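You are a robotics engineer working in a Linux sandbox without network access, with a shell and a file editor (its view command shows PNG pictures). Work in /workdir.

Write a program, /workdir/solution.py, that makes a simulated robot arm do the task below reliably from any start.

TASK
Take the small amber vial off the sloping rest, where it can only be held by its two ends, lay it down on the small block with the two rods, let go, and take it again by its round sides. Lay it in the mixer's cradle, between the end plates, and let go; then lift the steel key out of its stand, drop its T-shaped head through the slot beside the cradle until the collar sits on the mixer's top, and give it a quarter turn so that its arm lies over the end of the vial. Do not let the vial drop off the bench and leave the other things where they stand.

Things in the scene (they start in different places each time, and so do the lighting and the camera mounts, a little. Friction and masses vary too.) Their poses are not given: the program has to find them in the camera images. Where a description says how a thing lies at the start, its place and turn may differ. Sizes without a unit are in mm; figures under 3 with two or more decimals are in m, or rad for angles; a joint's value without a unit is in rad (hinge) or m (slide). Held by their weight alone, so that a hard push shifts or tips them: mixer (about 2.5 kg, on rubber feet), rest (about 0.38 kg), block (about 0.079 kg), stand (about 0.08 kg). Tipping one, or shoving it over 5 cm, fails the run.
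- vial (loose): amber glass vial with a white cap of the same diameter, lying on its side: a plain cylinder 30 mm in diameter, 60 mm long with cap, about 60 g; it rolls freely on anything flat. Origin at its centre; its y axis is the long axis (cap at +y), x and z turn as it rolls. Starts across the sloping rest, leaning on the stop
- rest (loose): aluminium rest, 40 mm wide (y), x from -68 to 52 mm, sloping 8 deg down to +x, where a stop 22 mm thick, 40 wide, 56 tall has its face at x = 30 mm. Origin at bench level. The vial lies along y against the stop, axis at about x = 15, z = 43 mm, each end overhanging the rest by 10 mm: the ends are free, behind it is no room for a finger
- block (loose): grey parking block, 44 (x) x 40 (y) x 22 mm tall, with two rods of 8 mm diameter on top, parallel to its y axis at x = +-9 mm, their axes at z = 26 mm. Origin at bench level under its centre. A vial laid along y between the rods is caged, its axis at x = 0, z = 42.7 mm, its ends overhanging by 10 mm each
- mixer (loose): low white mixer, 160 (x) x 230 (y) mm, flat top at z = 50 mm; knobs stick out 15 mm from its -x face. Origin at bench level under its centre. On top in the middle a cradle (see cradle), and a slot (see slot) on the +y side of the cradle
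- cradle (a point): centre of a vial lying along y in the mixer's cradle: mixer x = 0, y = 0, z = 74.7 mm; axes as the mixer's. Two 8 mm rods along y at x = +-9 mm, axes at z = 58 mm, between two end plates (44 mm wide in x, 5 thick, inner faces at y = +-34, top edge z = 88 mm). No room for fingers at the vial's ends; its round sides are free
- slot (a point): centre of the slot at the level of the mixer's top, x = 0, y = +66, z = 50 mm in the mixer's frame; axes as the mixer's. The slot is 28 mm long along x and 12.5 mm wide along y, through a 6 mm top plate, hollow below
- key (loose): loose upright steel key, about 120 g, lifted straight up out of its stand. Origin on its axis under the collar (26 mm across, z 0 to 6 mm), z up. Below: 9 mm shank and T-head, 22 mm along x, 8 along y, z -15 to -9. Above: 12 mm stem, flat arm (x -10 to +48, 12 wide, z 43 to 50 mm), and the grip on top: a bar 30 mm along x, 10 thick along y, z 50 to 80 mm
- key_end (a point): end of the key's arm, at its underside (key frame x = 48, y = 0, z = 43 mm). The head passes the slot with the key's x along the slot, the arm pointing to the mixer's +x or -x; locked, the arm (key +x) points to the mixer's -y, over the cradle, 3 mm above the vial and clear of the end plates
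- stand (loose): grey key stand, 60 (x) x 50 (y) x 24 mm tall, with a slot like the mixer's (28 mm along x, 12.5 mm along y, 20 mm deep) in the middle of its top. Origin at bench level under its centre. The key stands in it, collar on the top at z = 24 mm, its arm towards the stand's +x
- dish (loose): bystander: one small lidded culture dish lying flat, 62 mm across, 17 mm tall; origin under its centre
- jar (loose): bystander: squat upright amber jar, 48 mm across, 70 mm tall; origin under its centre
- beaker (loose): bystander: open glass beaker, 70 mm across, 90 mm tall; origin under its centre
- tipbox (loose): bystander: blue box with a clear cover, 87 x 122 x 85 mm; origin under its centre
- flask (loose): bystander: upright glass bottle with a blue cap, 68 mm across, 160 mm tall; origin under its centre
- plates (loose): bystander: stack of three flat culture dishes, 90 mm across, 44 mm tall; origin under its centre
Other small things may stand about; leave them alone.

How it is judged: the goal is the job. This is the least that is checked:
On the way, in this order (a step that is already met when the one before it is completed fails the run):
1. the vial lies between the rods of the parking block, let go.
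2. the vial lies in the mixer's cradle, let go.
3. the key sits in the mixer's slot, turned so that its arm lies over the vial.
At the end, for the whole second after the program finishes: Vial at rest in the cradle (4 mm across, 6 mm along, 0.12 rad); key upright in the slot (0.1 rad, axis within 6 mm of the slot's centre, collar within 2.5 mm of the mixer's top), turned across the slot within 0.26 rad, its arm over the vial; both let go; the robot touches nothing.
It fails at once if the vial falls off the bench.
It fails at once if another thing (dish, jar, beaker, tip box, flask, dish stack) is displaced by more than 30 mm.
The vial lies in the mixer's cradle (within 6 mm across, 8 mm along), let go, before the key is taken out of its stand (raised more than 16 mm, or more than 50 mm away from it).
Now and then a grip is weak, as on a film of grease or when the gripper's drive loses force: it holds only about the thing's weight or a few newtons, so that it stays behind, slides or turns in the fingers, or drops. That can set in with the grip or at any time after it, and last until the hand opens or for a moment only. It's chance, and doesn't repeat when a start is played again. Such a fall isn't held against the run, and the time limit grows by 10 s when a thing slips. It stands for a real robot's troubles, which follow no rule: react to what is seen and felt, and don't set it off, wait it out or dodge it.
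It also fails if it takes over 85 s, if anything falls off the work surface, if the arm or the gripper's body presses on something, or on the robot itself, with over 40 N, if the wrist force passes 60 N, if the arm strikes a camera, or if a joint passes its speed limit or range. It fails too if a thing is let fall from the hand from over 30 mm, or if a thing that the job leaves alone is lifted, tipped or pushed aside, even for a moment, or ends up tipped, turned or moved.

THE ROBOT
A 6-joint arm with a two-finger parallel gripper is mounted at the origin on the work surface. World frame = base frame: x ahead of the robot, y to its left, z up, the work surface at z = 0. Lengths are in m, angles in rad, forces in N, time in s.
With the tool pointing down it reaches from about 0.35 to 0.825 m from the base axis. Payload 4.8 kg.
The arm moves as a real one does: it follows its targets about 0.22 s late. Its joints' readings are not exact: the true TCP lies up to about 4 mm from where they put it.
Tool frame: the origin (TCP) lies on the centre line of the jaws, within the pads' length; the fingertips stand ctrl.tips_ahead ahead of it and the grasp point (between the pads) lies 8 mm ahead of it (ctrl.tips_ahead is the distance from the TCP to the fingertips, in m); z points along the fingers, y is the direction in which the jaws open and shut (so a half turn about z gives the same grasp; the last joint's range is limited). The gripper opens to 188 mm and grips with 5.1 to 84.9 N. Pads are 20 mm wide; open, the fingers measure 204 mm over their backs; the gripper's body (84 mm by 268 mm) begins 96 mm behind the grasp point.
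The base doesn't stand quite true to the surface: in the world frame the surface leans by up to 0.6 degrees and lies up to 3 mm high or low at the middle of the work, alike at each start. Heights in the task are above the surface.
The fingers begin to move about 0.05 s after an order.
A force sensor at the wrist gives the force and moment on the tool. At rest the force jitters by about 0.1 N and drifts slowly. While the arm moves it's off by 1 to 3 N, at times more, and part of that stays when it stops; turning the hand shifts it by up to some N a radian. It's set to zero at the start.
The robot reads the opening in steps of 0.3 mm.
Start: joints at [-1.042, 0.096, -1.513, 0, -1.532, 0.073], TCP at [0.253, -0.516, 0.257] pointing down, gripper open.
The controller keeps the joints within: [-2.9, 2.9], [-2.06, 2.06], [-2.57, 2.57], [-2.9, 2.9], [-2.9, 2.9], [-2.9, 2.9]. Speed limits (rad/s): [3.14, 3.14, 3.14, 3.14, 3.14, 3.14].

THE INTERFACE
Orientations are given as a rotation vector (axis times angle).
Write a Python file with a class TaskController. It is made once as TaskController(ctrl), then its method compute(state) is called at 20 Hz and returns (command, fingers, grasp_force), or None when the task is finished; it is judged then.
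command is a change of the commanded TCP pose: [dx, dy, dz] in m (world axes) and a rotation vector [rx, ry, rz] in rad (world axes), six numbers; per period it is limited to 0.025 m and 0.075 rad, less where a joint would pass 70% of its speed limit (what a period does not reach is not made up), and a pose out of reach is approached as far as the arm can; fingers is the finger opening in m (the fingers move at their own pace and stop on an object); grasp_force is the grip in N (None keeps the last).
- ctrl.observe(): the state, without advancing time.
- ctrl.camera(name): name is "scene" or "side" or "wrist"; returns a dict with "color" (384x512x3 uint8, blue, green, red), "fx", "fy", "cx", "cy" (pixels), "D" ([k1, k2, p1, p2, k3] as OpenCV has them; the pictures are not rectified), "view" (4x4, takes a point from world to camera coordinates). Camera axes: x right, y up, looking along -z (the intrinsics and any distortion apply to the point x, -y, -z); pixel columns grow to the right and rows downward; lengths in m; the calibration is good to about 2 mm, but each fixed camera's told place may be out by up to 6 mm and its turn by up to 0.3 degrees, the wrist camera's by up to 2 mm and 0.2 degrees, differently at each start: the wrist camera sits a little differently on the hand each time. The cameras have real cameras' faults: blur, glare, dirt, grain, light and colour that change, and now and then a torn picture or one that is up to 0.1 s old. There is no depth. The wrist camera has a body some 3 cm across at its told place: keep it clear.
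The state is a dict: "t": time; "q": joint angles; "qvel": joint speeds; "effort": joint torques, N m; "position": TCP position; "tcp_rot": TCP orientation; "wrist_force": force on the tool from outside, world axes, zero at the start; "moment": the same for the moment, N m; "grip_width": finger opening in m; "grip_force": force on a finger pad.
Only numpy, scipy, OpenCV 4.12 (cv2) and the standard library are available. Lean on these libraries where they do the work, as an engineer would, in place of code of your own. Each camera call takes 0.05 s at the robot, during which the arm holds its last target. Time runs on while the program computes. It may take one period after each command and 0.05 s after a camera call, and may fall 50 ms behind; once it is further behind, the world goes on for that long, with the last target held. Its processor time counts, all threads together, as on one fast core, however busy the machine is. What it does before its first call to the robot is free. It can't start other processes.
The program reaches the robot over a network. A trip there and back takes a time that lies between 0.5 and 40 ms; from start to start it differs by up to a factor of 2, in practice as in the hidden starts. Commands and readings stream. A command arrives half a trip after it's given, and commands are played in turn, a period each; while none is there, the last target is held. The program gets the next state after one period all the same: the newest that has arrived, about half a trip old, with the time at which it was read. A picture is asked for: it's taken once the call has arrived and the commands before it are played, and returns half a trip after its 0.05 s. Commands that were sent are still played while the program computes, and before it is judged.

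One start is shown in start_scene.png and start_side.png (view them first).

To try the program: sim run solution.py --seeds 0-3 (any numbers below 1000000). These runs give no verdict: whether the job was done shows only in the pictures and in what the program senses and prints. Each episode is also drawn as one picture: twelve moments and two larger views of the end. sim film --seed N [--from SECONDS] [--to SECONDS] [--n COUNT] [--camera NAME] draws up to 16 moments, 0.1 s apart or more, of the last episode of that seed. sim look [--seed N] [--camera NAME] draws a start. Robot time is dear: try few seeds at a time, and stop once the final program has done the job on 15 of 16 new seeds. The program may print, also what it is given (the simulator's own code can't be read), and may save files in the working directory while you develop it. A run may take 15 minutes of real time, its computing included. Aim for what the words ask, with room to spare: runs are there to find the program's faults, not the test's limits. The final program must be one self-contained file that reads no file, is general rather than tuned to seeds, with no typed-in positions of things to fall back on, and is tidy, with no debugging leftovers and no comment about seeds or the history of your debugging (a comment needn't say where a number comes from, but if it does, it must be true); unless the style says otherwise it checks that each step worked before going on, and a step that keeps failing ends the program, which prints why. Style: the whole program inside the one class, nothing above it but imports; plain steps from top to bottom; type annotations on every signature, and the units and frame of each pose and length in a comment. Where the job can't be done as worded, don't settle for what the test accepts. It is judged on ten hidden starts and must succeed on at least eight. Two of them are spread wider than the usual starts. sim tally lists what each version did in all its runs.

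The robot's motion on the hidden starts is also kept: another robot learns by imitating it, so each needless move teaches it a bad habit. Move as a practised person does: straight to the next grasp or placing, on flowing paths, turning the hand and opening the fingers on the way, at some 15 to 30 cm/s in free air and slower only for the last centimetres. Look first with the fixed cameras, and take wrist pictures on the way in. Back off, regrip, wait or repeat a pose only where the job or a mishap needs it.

View /workdir/start_scene.png

View /workdir/start_side.png

```bash
cd /workdir; ls -la; sim --help; sim run --help; sim look --help; sim film --help; nproc; python3 -V; python3 -c "import scipy, numpy; print(scipy.__version__, numpy.__version__)"; pip list 2>/dev/null
```

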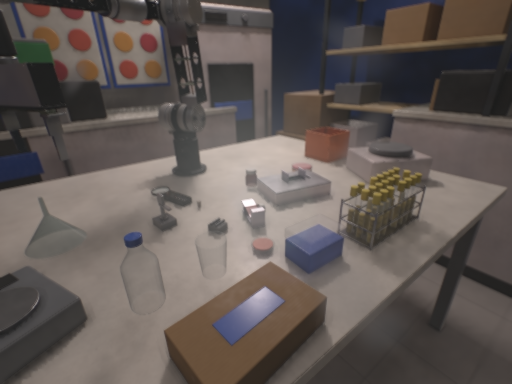

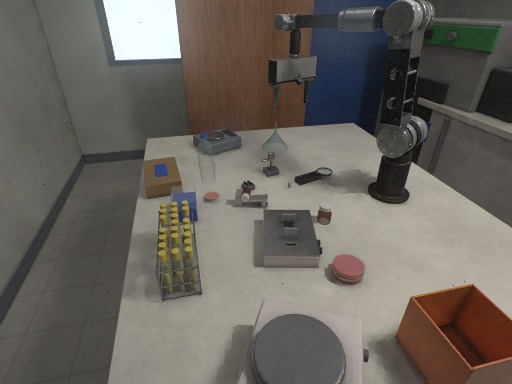

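```text
total 456
drwxr-xr-x  3 agent agent   4096 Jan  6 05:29 .
drwxr-xr-x 23 root  root    4096 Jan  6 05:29 ..
drwxr-xr-x  2 agent agent   4096 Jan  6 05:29 pics
-rw-r--r--  1 agent agent 184508 Jan  1  1970 start_scene.png
-rw-r--r--  1 agent agent 264456 Jan  1  1970 start_side.png
usage: sim [-h] {run,look,film,tally} ...

positional arguments:
  {run,look,film,tally}

options:
  -h, --help            show this help message and exit
usage: sim run [-h] [--seeds SEEDS] [--film] program

positional arguments:
  program

options:
  -h, --help     show this help message and exit
  --seeds SEEDS
  --film
usage: sim look [-h] [--seed SEED] [--camera CAMERA]

options:
  -h, --help       show this help message and exit
  --seed SEED
  --camera CAMERA
usage: sim film [-h] [--seed SEED] [--from START] [--to STOP] [--n N]
                [--camera CAMERA]

options:
  -h, --help       show this help message and exit
  --seed SEED
  --from START
  --to STOP
  --n N
  --camera CAMERA
4
Python 3.13.15
1.16.1 2.3.5
```

```bash
cd /workdir; mkdir -p dev data; cat > dev/probe.py <<'E'
import numpy as np, cv2, pickle, time, os
class TaskController:
    def __init__(s, ctrl):
        s.c=ctrl
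        print([a for a in dir(ctrl) if not a.startswith('_')], ctrl.tips_ahead)
    def compute(s, st):
        np.set_printoptions(precision=4, suppress=True)
        print(st)
        d={}
        for n in ('scene','side','wrist'):
            d[n]=s.c.camera(n)
            print(n,{k:v for k,v in d[n].items() if k!='color'}, np.linalg.inv(d[n]['view']))
        d['state']=st
        i=len([f for f in os.listdir('data') if f.startswith('start')])
        pickle.dump(d,open(f'data/start{i}.pkl','wb'))
        return None
E
sim run dev/probe.py --seeds 0-0; ls pics data; sim look --seed 1; sim look --seed 1 --camera wrist; sim tally
```

```text
seed 0: ran (1.48 s)
  peaks (forces smoothed over 0.04 s; joint_speed as a share of its limit): {'wrist_N': 2.18, 'joint_speed': 0.01}
  printed:
    ['Unreachable', 'camera', 'observe', 'tips_ahead'] 0.019
    {'t': 0.0, 'q': array([-1.0421,  0.1009, -1.5194,  0.0045, -1.5282,  0.0733]), 'qvel': array([ 0.0018, -0.0092,  0.005 , -0.0039,  0.0084, -0.0004]), 'effort': array([ -0.0263, -22.5188,  19.5914,  -1.2297,  -0.0246,   0.0087]), 'position': array([ 0.254 , -0.5147,  0.2512]), 'tcp_rot': array([-2.6593,  1.6591,  0.0064]), 'wrist_force': array([0., 0., 0.]), 'moment': array([-0.0001, -0.0012,  0.0007]), 'grip_force': 0.0, 'grip_width': 0.188042}
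    scene {'fx': 269.36888888888893, 'fy': 269.36888888888893, 'cx': 255.5, 'cy': 191.5, 'D': array([ 0.003 , -0.0001,  0.    ,  0.    ,  0.    ]), 'view': array([[ 0.622 ,  0.783 ,  0.004 , -0.3382],
           [-0.3479,  0.2718,  0.8973,  0.1283],
           [ 0.7015, -0.5595,  0.4415, -1.2865],
           [ 0.    ,  0.    ,  0.    ,  1.    ]])} [[ 0.622  -0.3479  0.7015  1.1574]
     [ 0.783   0.2718 -0.5595 -0.4898]
     [ 0.004   0.8973  0.4415  0.4542]
     [ 0.      0.      0.      1.    ]]
    side {'fx': 313.168, 'fy': 312.81600000000003, 'cx': 257.476, 'cy': 193.404, 'D': array([-0.0517,  0.0628,  0.0005,  0.001 , -0.0213]), 'view': array([[-0.9763,  0.2161,  0.0132,  0.5449],
           [-0.0992, -0.5008,  0.8598, -0.0122],
           [ 0.1924,  0.8382,  0.5104, -1.2766],
           [ 0.    ,  0.    ,  0.    ,  1.    ]])} [[-0.9763 -0.0992  0.1924  0.7763]
     [ 0.2161 -0.5008  0.8382  0.9461]
     [ 0.0132  0.8598  0.5104  0.6548]
     [ 0.      0.      0.      1.    ]]
    wrist {'fx': 363.68800000000005, 'fy': 363.68800000000005, 'cx': 258.692, 'cy': 195.852, 'D': array([0.1122, 0.    , 0.    , 0.    , 0.    ]), 'view': array([[-0.8988, -0.4383, -0.0046,  0.0215],
           [ 0.4279, -0.8752, -0.2258, -0.5292],
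           [ 0.095 , -0.2049,  0.9742, -0.5667],
           [ 0.    ,  0.    ,  0.    ,  1.    ]])} [[-0.8988  0.4279  0.095   0.2996]
     [-0.4383 -0.8752 -0.2049 -0.5698]
     [-0.0046 -0.2258  0.9742  0.4327]
     [ 0.      0.      0.      1.    ]]
1 run
data:
start0.pkl

pics:
picture: /workdir/pics/look_1.png
picture: /workdir/pics/look_2.png
version 1, dev/probe.py: 1 runs, on seeds 0; peak wrist force 2 N, highest fall 0 mm, largest shift of a thing to be left alone 0 mm
The program as it stands hasn't run.
```

```bash
cd /workdir; sim run dev/probe.py --seeds 1-7 | grep -A3 -E "^seed|scene \{|side \{" | grep -v "'q'" | cut -c1-220 | head -90; cat > dev/show.py <<'E'
import pickle,cv2,numpy as np,sys
for n in ('scene','side'):
  for g in (0,4):
    ims=[cv2.resize(pickle.load(open(f'data/start{i}.pkl','rb'))[n]['color'],None,fx=2,fy=2,interpolation=cv2.INTER_CUBIC) for i in range(g,g+4)]
    cv2.imwrite(f'pics/{n}{g}.png',np.vstack([np.hstack(ims[:2]),np.hstack(ims[2:])]))
E
python3 dev/show.py
```

View /workdir/pics/scene0.png

View /workdir/pics/side0.png

View /workdir/pics/look_2.png

```text
seed 1: ran (1.47 s)
  peaks (forces smoothed over 0.04 s; joint_speed as a share of its limit): {'wrist_N': 2.18, 'joint_speed': 0.01}
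  printed:
    ['Unreachable', 'camera', 'observe', 'tips_ahead'] 0.019
--
    scene {'fx': 269.36888888888893, 'fy': 269.36888888888893, 'cx': 255.5, 'cy': 191.5, 'D': array([ 0.003 , -0.0001,  0.    ,  0.    ,  0.    ]), 'view': array([[ 0.6405,  0.7679,  0.0097, -0.3546],
           [-0.3142,  0.2505,  0.9157,  0.1119],
           [ 0.7007, -0.5896,  0.4018, -1.2817],
           [ 0.    ,  0.    ,  0.    ,  1.    ]])} [[ 0.6405 -0.3142  0.7007  1.1604]
--
    side {'fx': 313.168, 'fy': 312.81600000000003, 'cx': 257.476, 'cy': 193.404, 'D': array([-0.0517,  0.0628,  0.0005,  0.001 , -0.0213]), 'view': array([[-0.9701,  0.2416, -0.0242,  0.5368],
           [-0.1453, -0.4976,  0.8552,  0.0184],
           [ 0.1946,  0.8331,  0.5178, -1.2976],
           [ 0.    ,  0.    ,  0.    ,  1.    ]])} [[-0.9701 -0.1453  0.1946  0.7758]
--
seed 2: ran (1.48 s)
  peaks (forces smoothed over 0.04 s; joint_speed as a share of its limit): {'wrist_N': 2.18, 'joint_speed': 0.01}
  printed:
    ['Unreachable', 'camera', 'observe', 'tips_ahead'] 0.019
--
    scene {'fx': 269.36888888888893, 'fy': 269.36888888888893, 'cx': 255.5, 'cy': 191.5, 'D': array([ 0.003 , -0.0001,  0.    ,  0.    ,  0.    ]), 'view': array([[ 0.611 ,  0.7914, -0.0214, -0.3268],
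           [-0.3336,  0.2819,  0.8996,  0.1331],
           [ 0.7179, -0.5425,  0.4362, -1.2992],
           [ 0.    ,  0.    ,  0.    ,  1.    ]])} [[ 0.611  -0.3336  0.7179  1.1768]
--
    side {'fx': 313.168, 'fy': 312.81600000000003, 'cx': 257.476, 'cy': 193.404, 'D': array([-0.0517,  0.0628,  0.0005,  0.001 , -0.0213]), 'view': array([[-0.9794,  0.2019, -0.0012,  0.5622],
           [-0.1076, -0.517 ,  0.8492, -0.0051],
           [ 0.1708,  0.8319,  0.528 , -1.299 ],
           [ 0.    ,  0.    ,  0.    ,  1.    ]])} [[-0.9794 -0.1076  0.1708  0.772 ]
--
seed 3: ran (1.48 s)
  peaks (forces smoothed over 0.04 s; joint_speed as a share of its limit): {'wrist_N': 2.18, 'joint_speed': 0.01}
  printed:
    ['Unreachable', 'camera', 'observe', 'tips_ahead'] 0.019
--
    scene {'fx': 269.36888888888893, 'fy': 269.36888888888893, 'cx': 255.5, 'cy': 191.5, 'D': array([ 0.003 , -0.0001,  0.    ,  0.    ,  0.    ]), 'view': array([[ 0.6178,  0.7863, -0.0051, -0.3318],
           [-0.3409,  0.2736,  0.8994,  0.1405],
           [ 0.7086, -0.5539,  0.4371, -1.3027],
           [ 0.    ,  0.    ,  0.    ,  1.    ]])} [[ 0.6178 -0.3409  0.7086  1.176 ]
--
    side {'fx': 313.168, 'fy': 312.81600000000003, 'cx': 257.476, 'cy': 193.404, 'D': array([-0.0517,  0.0628,  0.0005,  0.001 , -0.0213]), 'view': array([[-0.977 ,  0.2134,  0.0016,  0.5303],
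           [-0.1029, -0.4775,  0.8726, -0.031 ],
           [ 0.187 ,  0.8523,  0.4884, -1.2882],
           [ 0.    ,  0.    ,  0.    ,  1.    ]])} [[-0.977  -0.1029  0.187   0.7559]
--
seed 4: ran (1.48 s)
  peaks (forces smoothed over 0.04 s; joint_speed as a share of its limit): {'wrist_N': 2.18, 'joint_speed': 0.01}
  printed:
    ['Unreachable', 'camera', 'observe', 'tips_ahead'] 0.019
--
    scene {'fx': 269.36888888888893, 'fy': 269.36888888888893, 'cx': 255.5, 'cy': 191.5, 'D': array([ 0.003 , -0.0001,  0.    ,  0.    ,  0.    ]), 'view': array([[ 0.6101,  0.7923, -0.0101, -0.3359],
           [-0.321 ,  0.2588,  0.9111,  0.0977],
           [ 0.7244, -0.5526,  0.4122, -1.2938],
           [ 0.    ,  0.    ,  0.    ,  1.    ]])} [[ 0.6101 -0.321   0.7244  1.1736]
--
    side {'fx': 313.168, 'fy': 312.81600000000003, 'cx': 257.476, 'cy': 193.404, 'D': array([-0.0517,  0.0628,  0.0005,  0.001 , -0.0213]), 'view': array([[-0.9654,  0.2607,  0.0016,  0.5196],
           [-0.1346, -0.504 ,  0.8532, -0.0065],
           [ 0.2233,  0.8234,  0.5217, -1.302 ],
           [ 0.    ,  0.    ,  0.    ,  1.    ]])} [[-0.9654 -0.1346  0.2233  0.7914]
--
seed 5: ran (1.49 s)
  peaks (forces smoothed over 0.04 s; joint_speed as a share of its limit): {'wrist_N': 2.18, 'joint_speed': 0.01}
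  printed:
    ['Unreachable', 'camera', 'observe', 'tips_ahead'] 0.019
--
    scene {'fx': 269.36888888888893, 'fy': 269.36888888888893, 'cx': 255.5, 'cy': 191.5, 'D': array([ 0.003 , -0.0001,  0.    ,  0.    ,  0.    ]), 'view': array([[ 0.629 ,  0.7772,  0.0193, -0.3503],
           [-0.3379,  0.251 ,  0.9071,  0.12  ],
           [ 0.7001, -0.5771,  0.4205, -1.2896],
           [ 0.    ,  0.    ,  0.    ,  1.    ]])} [[ 0.629  -0.3379  0.7001  1.1638]
--
    side {'fx': 313.168, 'fy': 312.81600000000003, 'cx': 257.476, 'cy': 193.404, 'D': array([-0.0517,  0.0628,  0.0005,  0.001 , -0.0213]), 'view': array([[-0.9727,  0.2303, -0.0277,  0.5364],
           [-0.14  , -0.4873,  0.8619, -0.0087],
           [ 0.185 ,  0.8423,  0.5063, -1.2881],
           [ 0.    ,  0.    ,  0.    ,  1.    ]])} [[-0.9727 -0.14    0.185   0.7588]
--
seed 6: ran (1.49 s)
  peaks (forces smoothed over 0.04 s; joint_speed as a share of its limit): {'wrist_N': 2.18, 'joint_speed': 0.01}
  printed:
    ['Unreachable', 'camera', 'observe', 'tips_ahead'] 0.019
--
    scene {'fx': 269.36888888888893, 'fy': 269.36888888888893, 'cx': 255.5, 'cy': 191.5, 'D': array([ 0.003 , -0.0001,  0.    ,  0.    ,  0.    ]), 'view': array([[ 0.6322,  0.7748,  0.0047, -0.3509],
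           [-0.3348,  0.2677,  0.9035,  0.1171],
           [ 0.6987, -0.5728,  0.4286, -1.2853],
           [ 0.    ,  0.    ,  0.    ,  1.    ]])} [[ 0.6322 -0.3348  0.6987  1.1591]
--
    side {'fx': 313.168, 'fy': 312.81600000000003, 'cx': 257.476, 'cy': 193.404, 'D': array([-0.0517,  0.0628,  0.0005,  0.001 , -0.0213]), 'view': array([[-0.9725,  0.2325,  0.0154,  0.5247],
           [-0.1031, -0.4885,  0.8664, -0.0363],
           [ 0.2089,  0.841 ,  0.4991, -1.2918],
           [ 0.    ,  0.    ,  0.    ,  1.    ]])} [[-0.9725 -0.1031  0.2089  0.7764]
--
```

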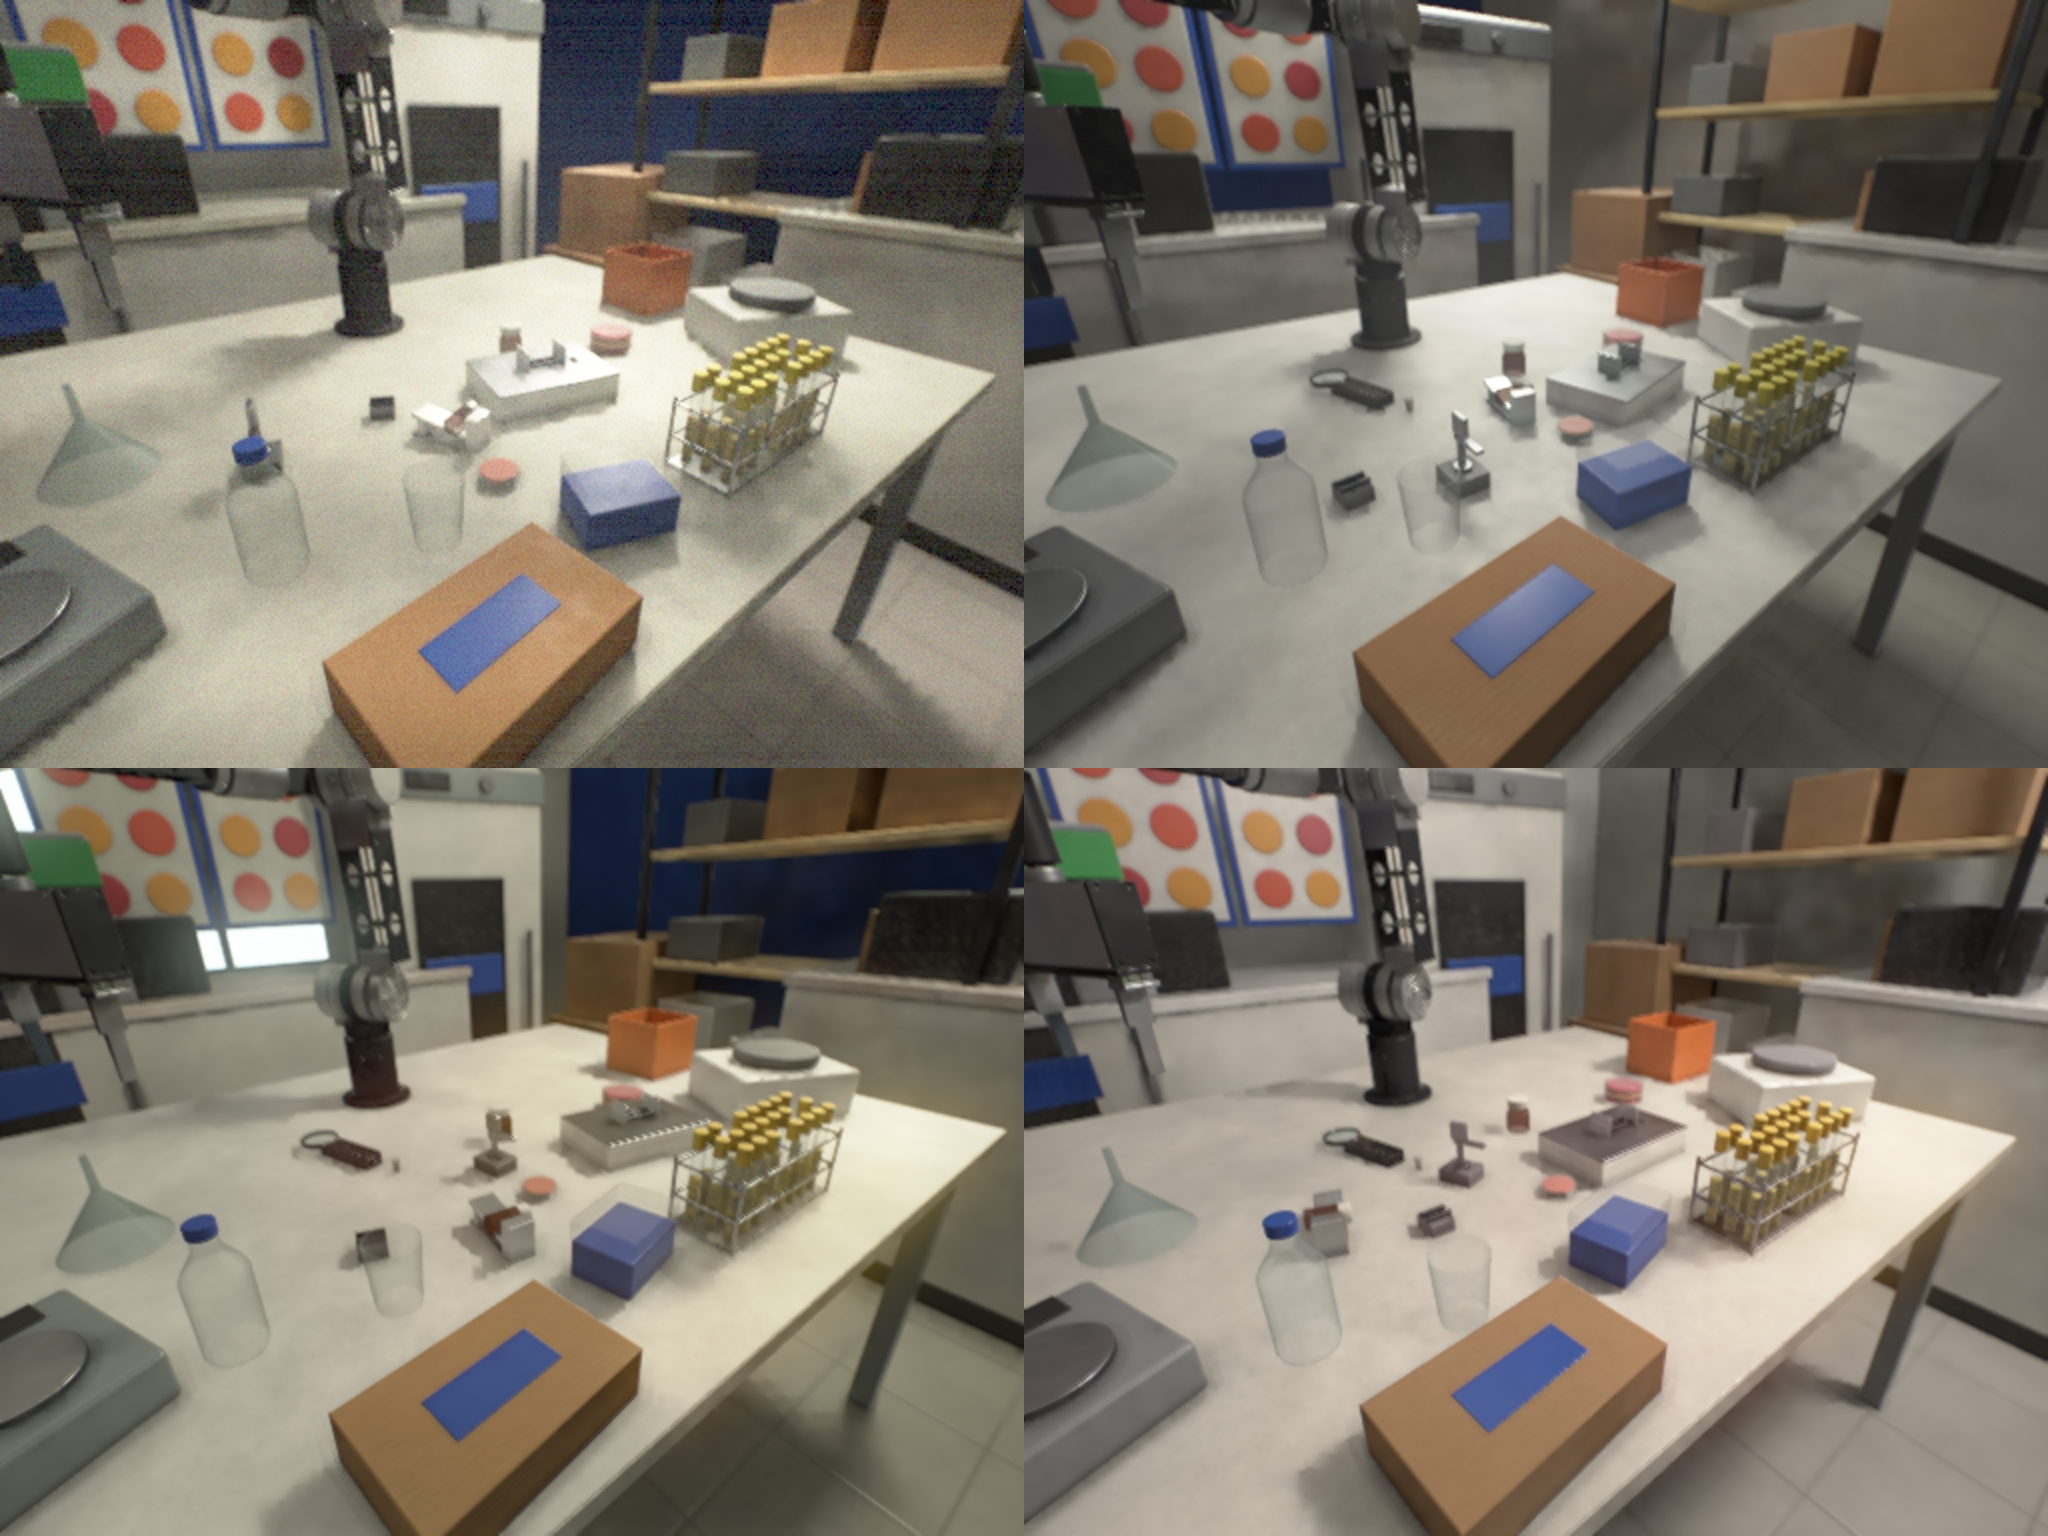

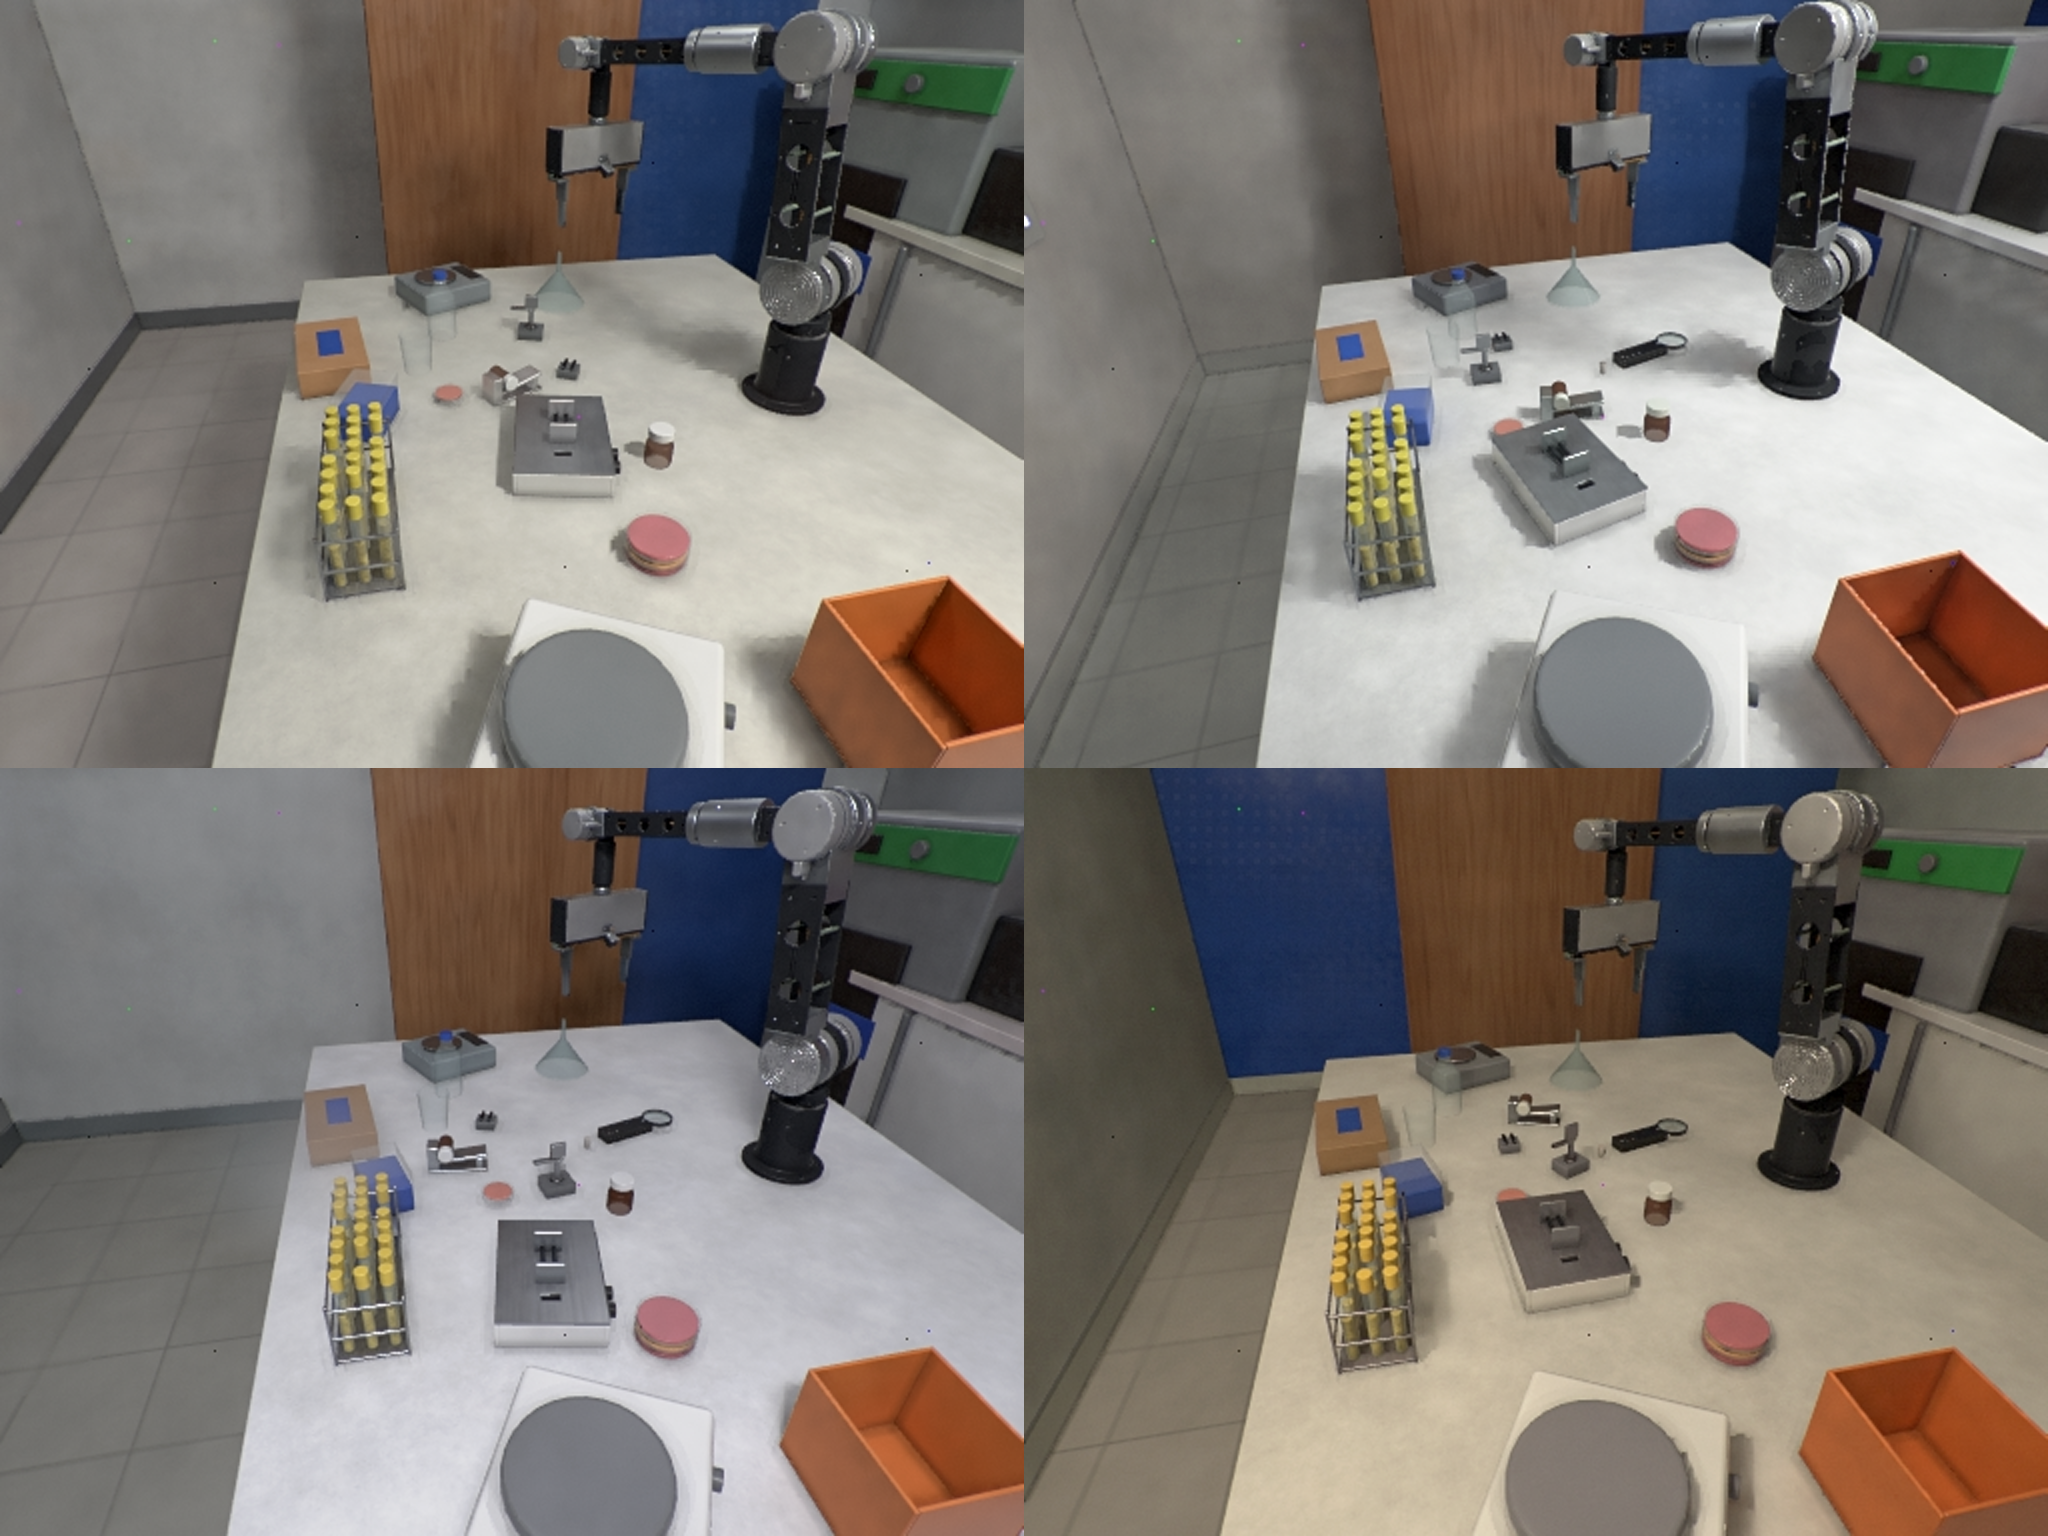

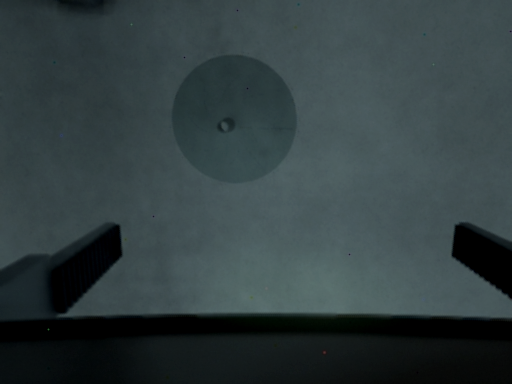

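```bash
cd /workdir; cat > dev/rect.py <<'E'
import pickle,cv2,numpy as np,sys
from scipy.spatial.transform import Rotation as R
np.set_printoptions(precision=4,suppress=True)
def proj(c,P):
    v=c['view'];p=P@v[:3,:3].T+v[:3,3]; p=p*[1,-1,-1]
    K=np.array([[c['fx'],0,c['cx']],[0,c['fy'],c['cy']],[0,0,1]])
    return cv2.projectPoints(p.reshape(-1,3),np.zeros(3),np.zeros(3),K,c['D'])[0].reshape(P.shape[:-1]+(2,))
X,Y=np.meshgrid(np.arange(0.2,0.9,0.002),np.arange(0.55,-0.55,-0.002))
rows=[]
for i in range(8):
    d=pickle.load(open(f'data/start{i}.pkl','rb'))
    st=d['state'];T=np.eye(4);T[:3,:3]=R.from_rotvec(st['tcp_rot']).as_matrix();T[:3,3]=st['position']
    M=np.linalg.inv(T)@np.linalg.inv(d['wrist']['view']);print(M[:3,3],R.from_matrix(M[:3,:3]).as_rotvec(), M[:3,2],M[:3,0])
    uv=proj(d['side'],np.dstack([X,Y,0*X+0.02])).astype('f4')
    im=cv2.remap(d['side']['color'],uv[...,0],uv[...,1],cv2.INTER_CUBIC)
    for k in range(0,350,50): im[:,k]=(0,255,0)
    for k in range(25,550,50): im[k]=(0,255,0)
    rows.append(im)
cv2.imwrite('pics/rect.png',cv2.resize(np.vstack([np.hstack(rows[:4]),np.hstack(rows[4:])]),None,fx=1.4,fy=1.4))
E
python3 dev/rect.py
```

View /workdir/pics/rect.png

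View /workdir/pics/side4.png

```text
[ 0.0683 -0.0175 -0.1819] [2.1037 2.1067 0.2338] [ 0.2187  0.0009 -0.9758] [-0.0015  1.      0.0006]
[ 0.0683 -0.0175 -0.1825] [2.1044 2.1072 0.2326] [ 0.2176  0.0008 -0.976 ] [-0.0014  1.      0.0006]
[ 0.0683 -0.0175 -0.1826] [2.1045 2.1073 0.2323] [ 0.2174  0.0008 -0.9761] [-0.0014  1.      0.0005]
[ 0.0683 -0.0175 -0.1827] [2.1045 2.1073 0.2324] [ 0.2174  0.0008 -0.9761] [-0.0014  1.      0.0005]
[ 0.0683 -0.0175 -0.1827] [2.1045 2.1074 0.2323] [ 0.2173  0.0008 -0.9761] [-0.0014  1.      0.0005]
[ 0.0683 -0.0175 -0.1827] [2.1045 2.1074 0.2324] [ 0.2174  0.0009 -0.9761] [-0.0015  1.      0.0005]
[ 0.0683 -0.0175 -0.1827] [2.1046 2.1074 0.2324] [ 0.2173  0.0009 -0.9761] [-0.0014  1.      0.0006]
[ 0.0683 -0.0175 -0.1822] [2.1042 2.1069 0.2332] [ 0.2181  0.0009 -0.9759] [-0.0014  1.      0.0006]
```

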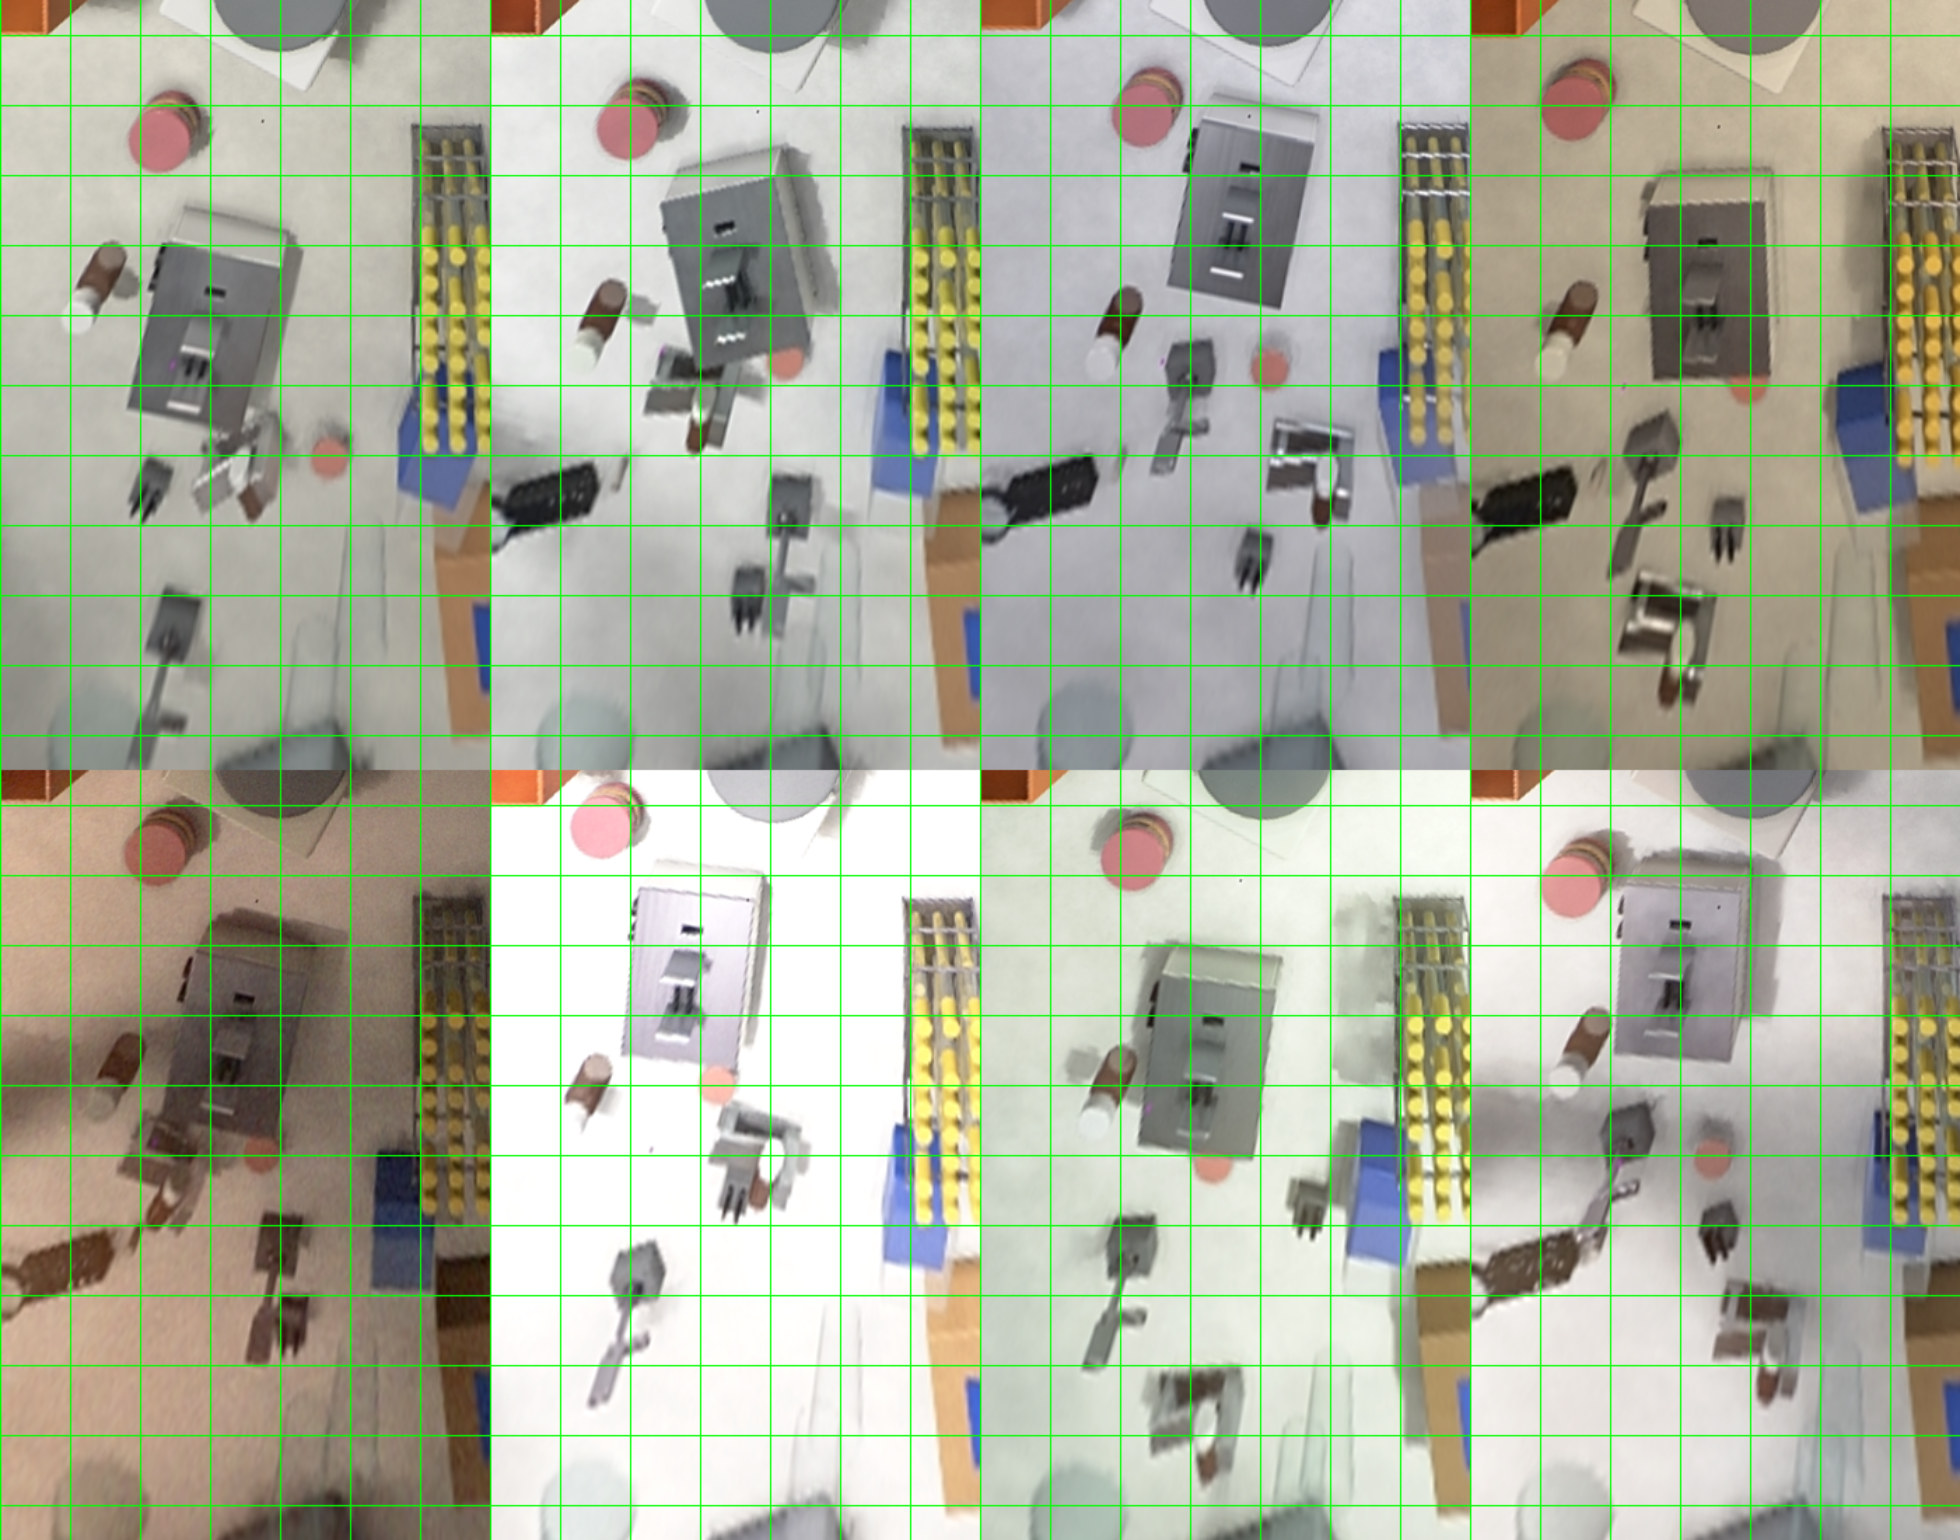

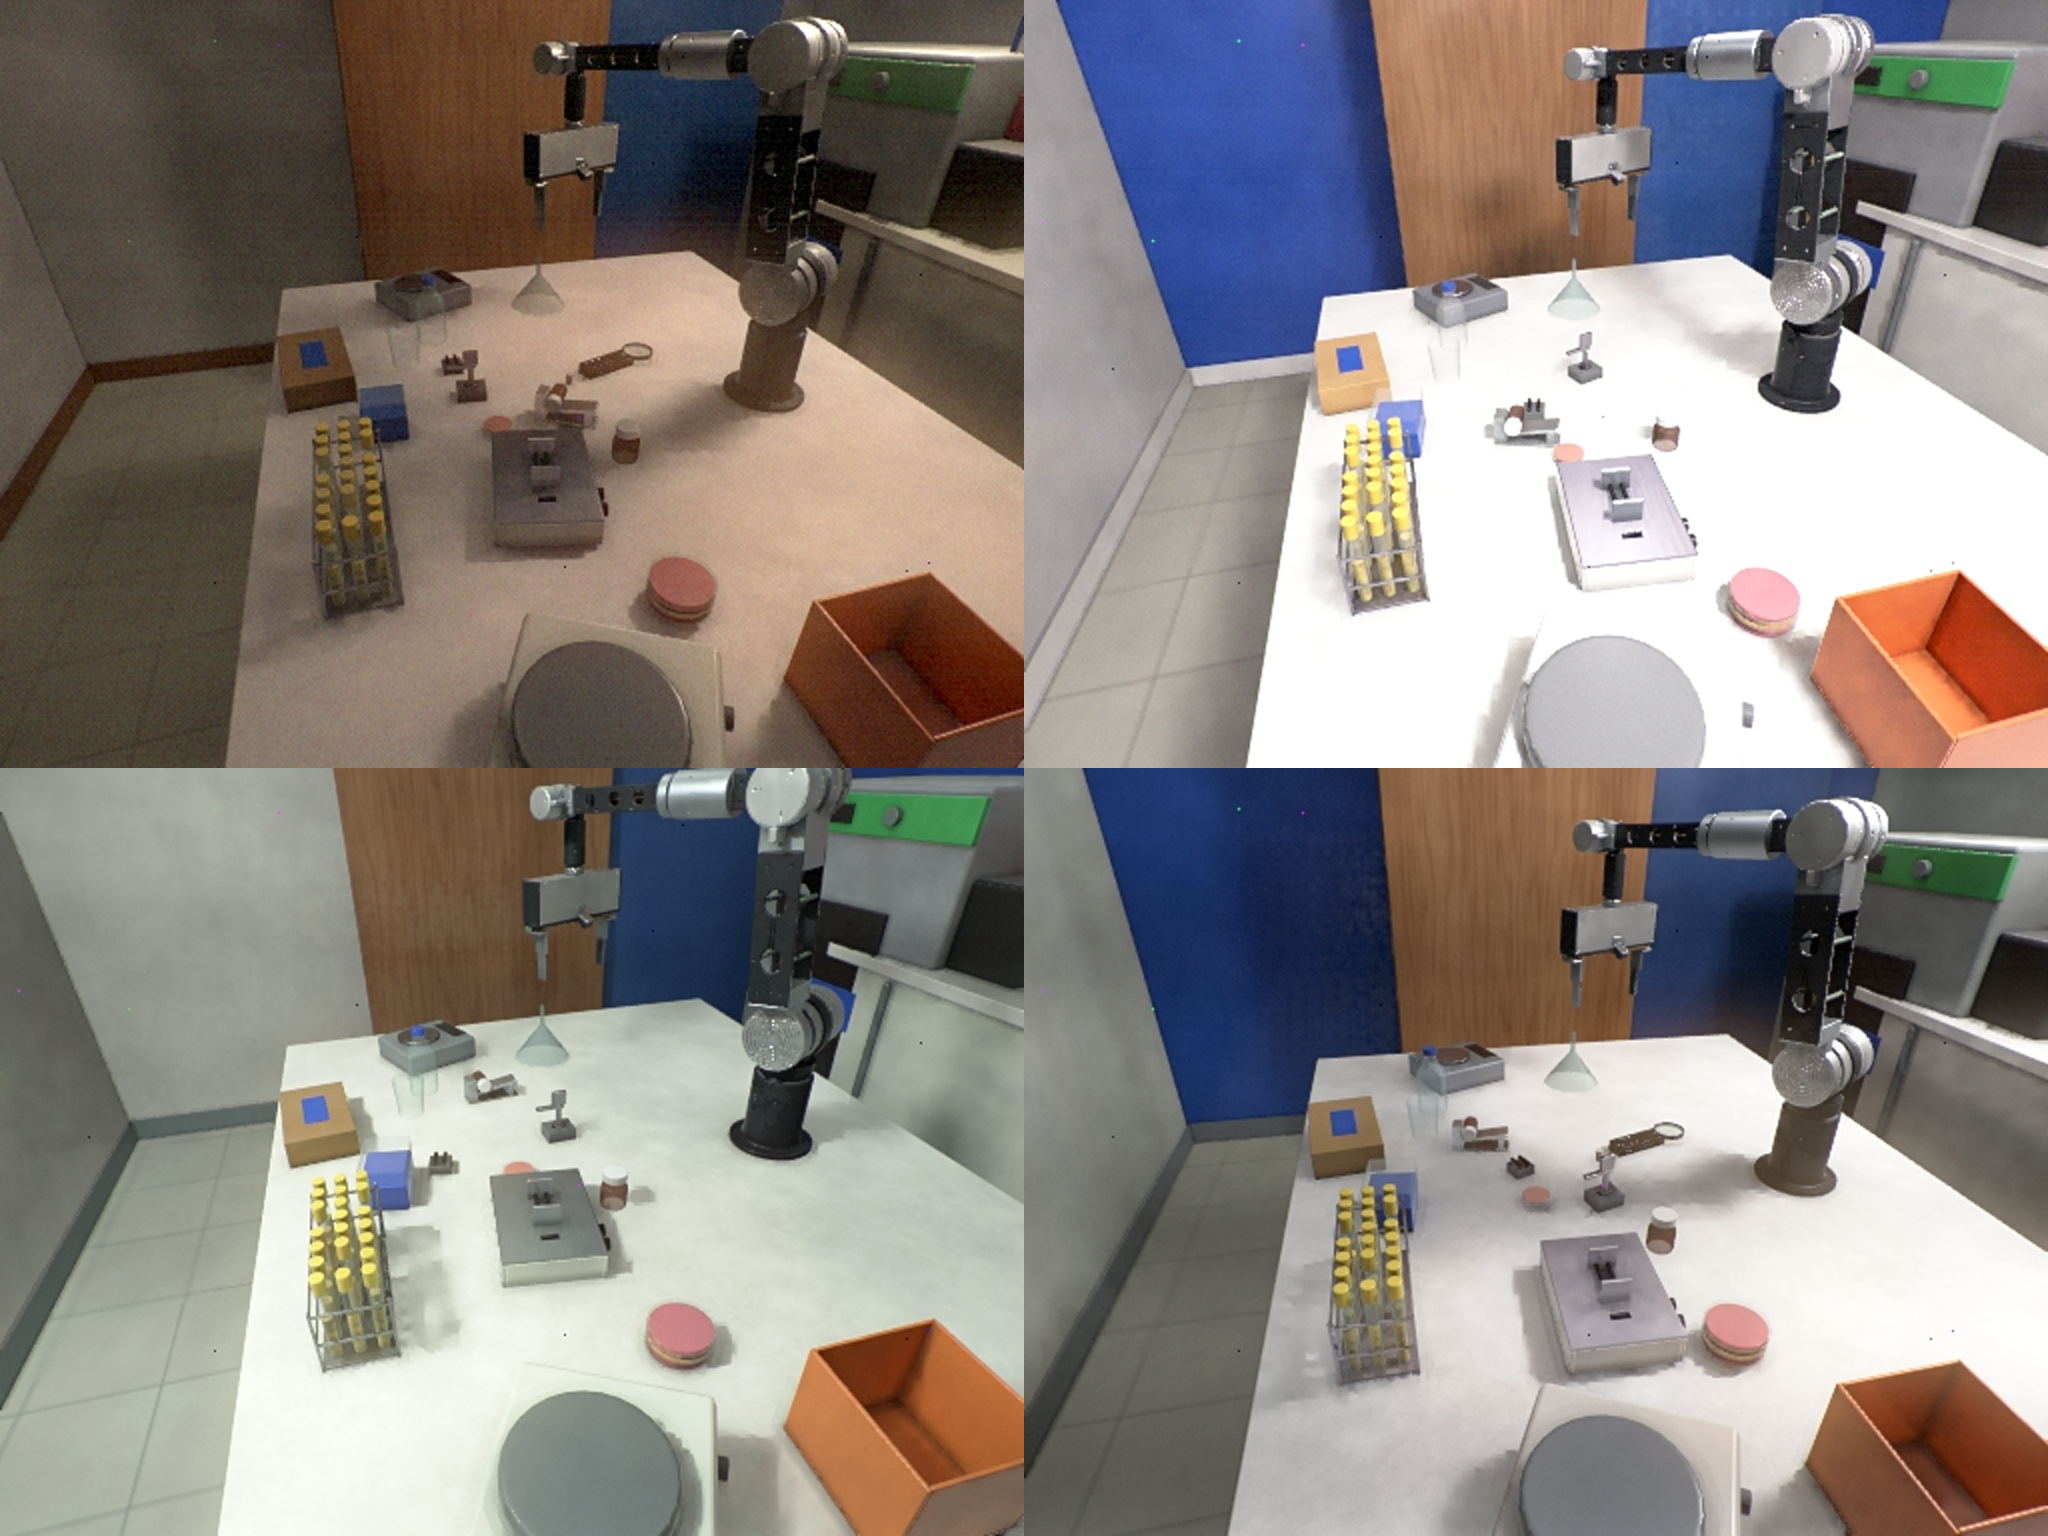

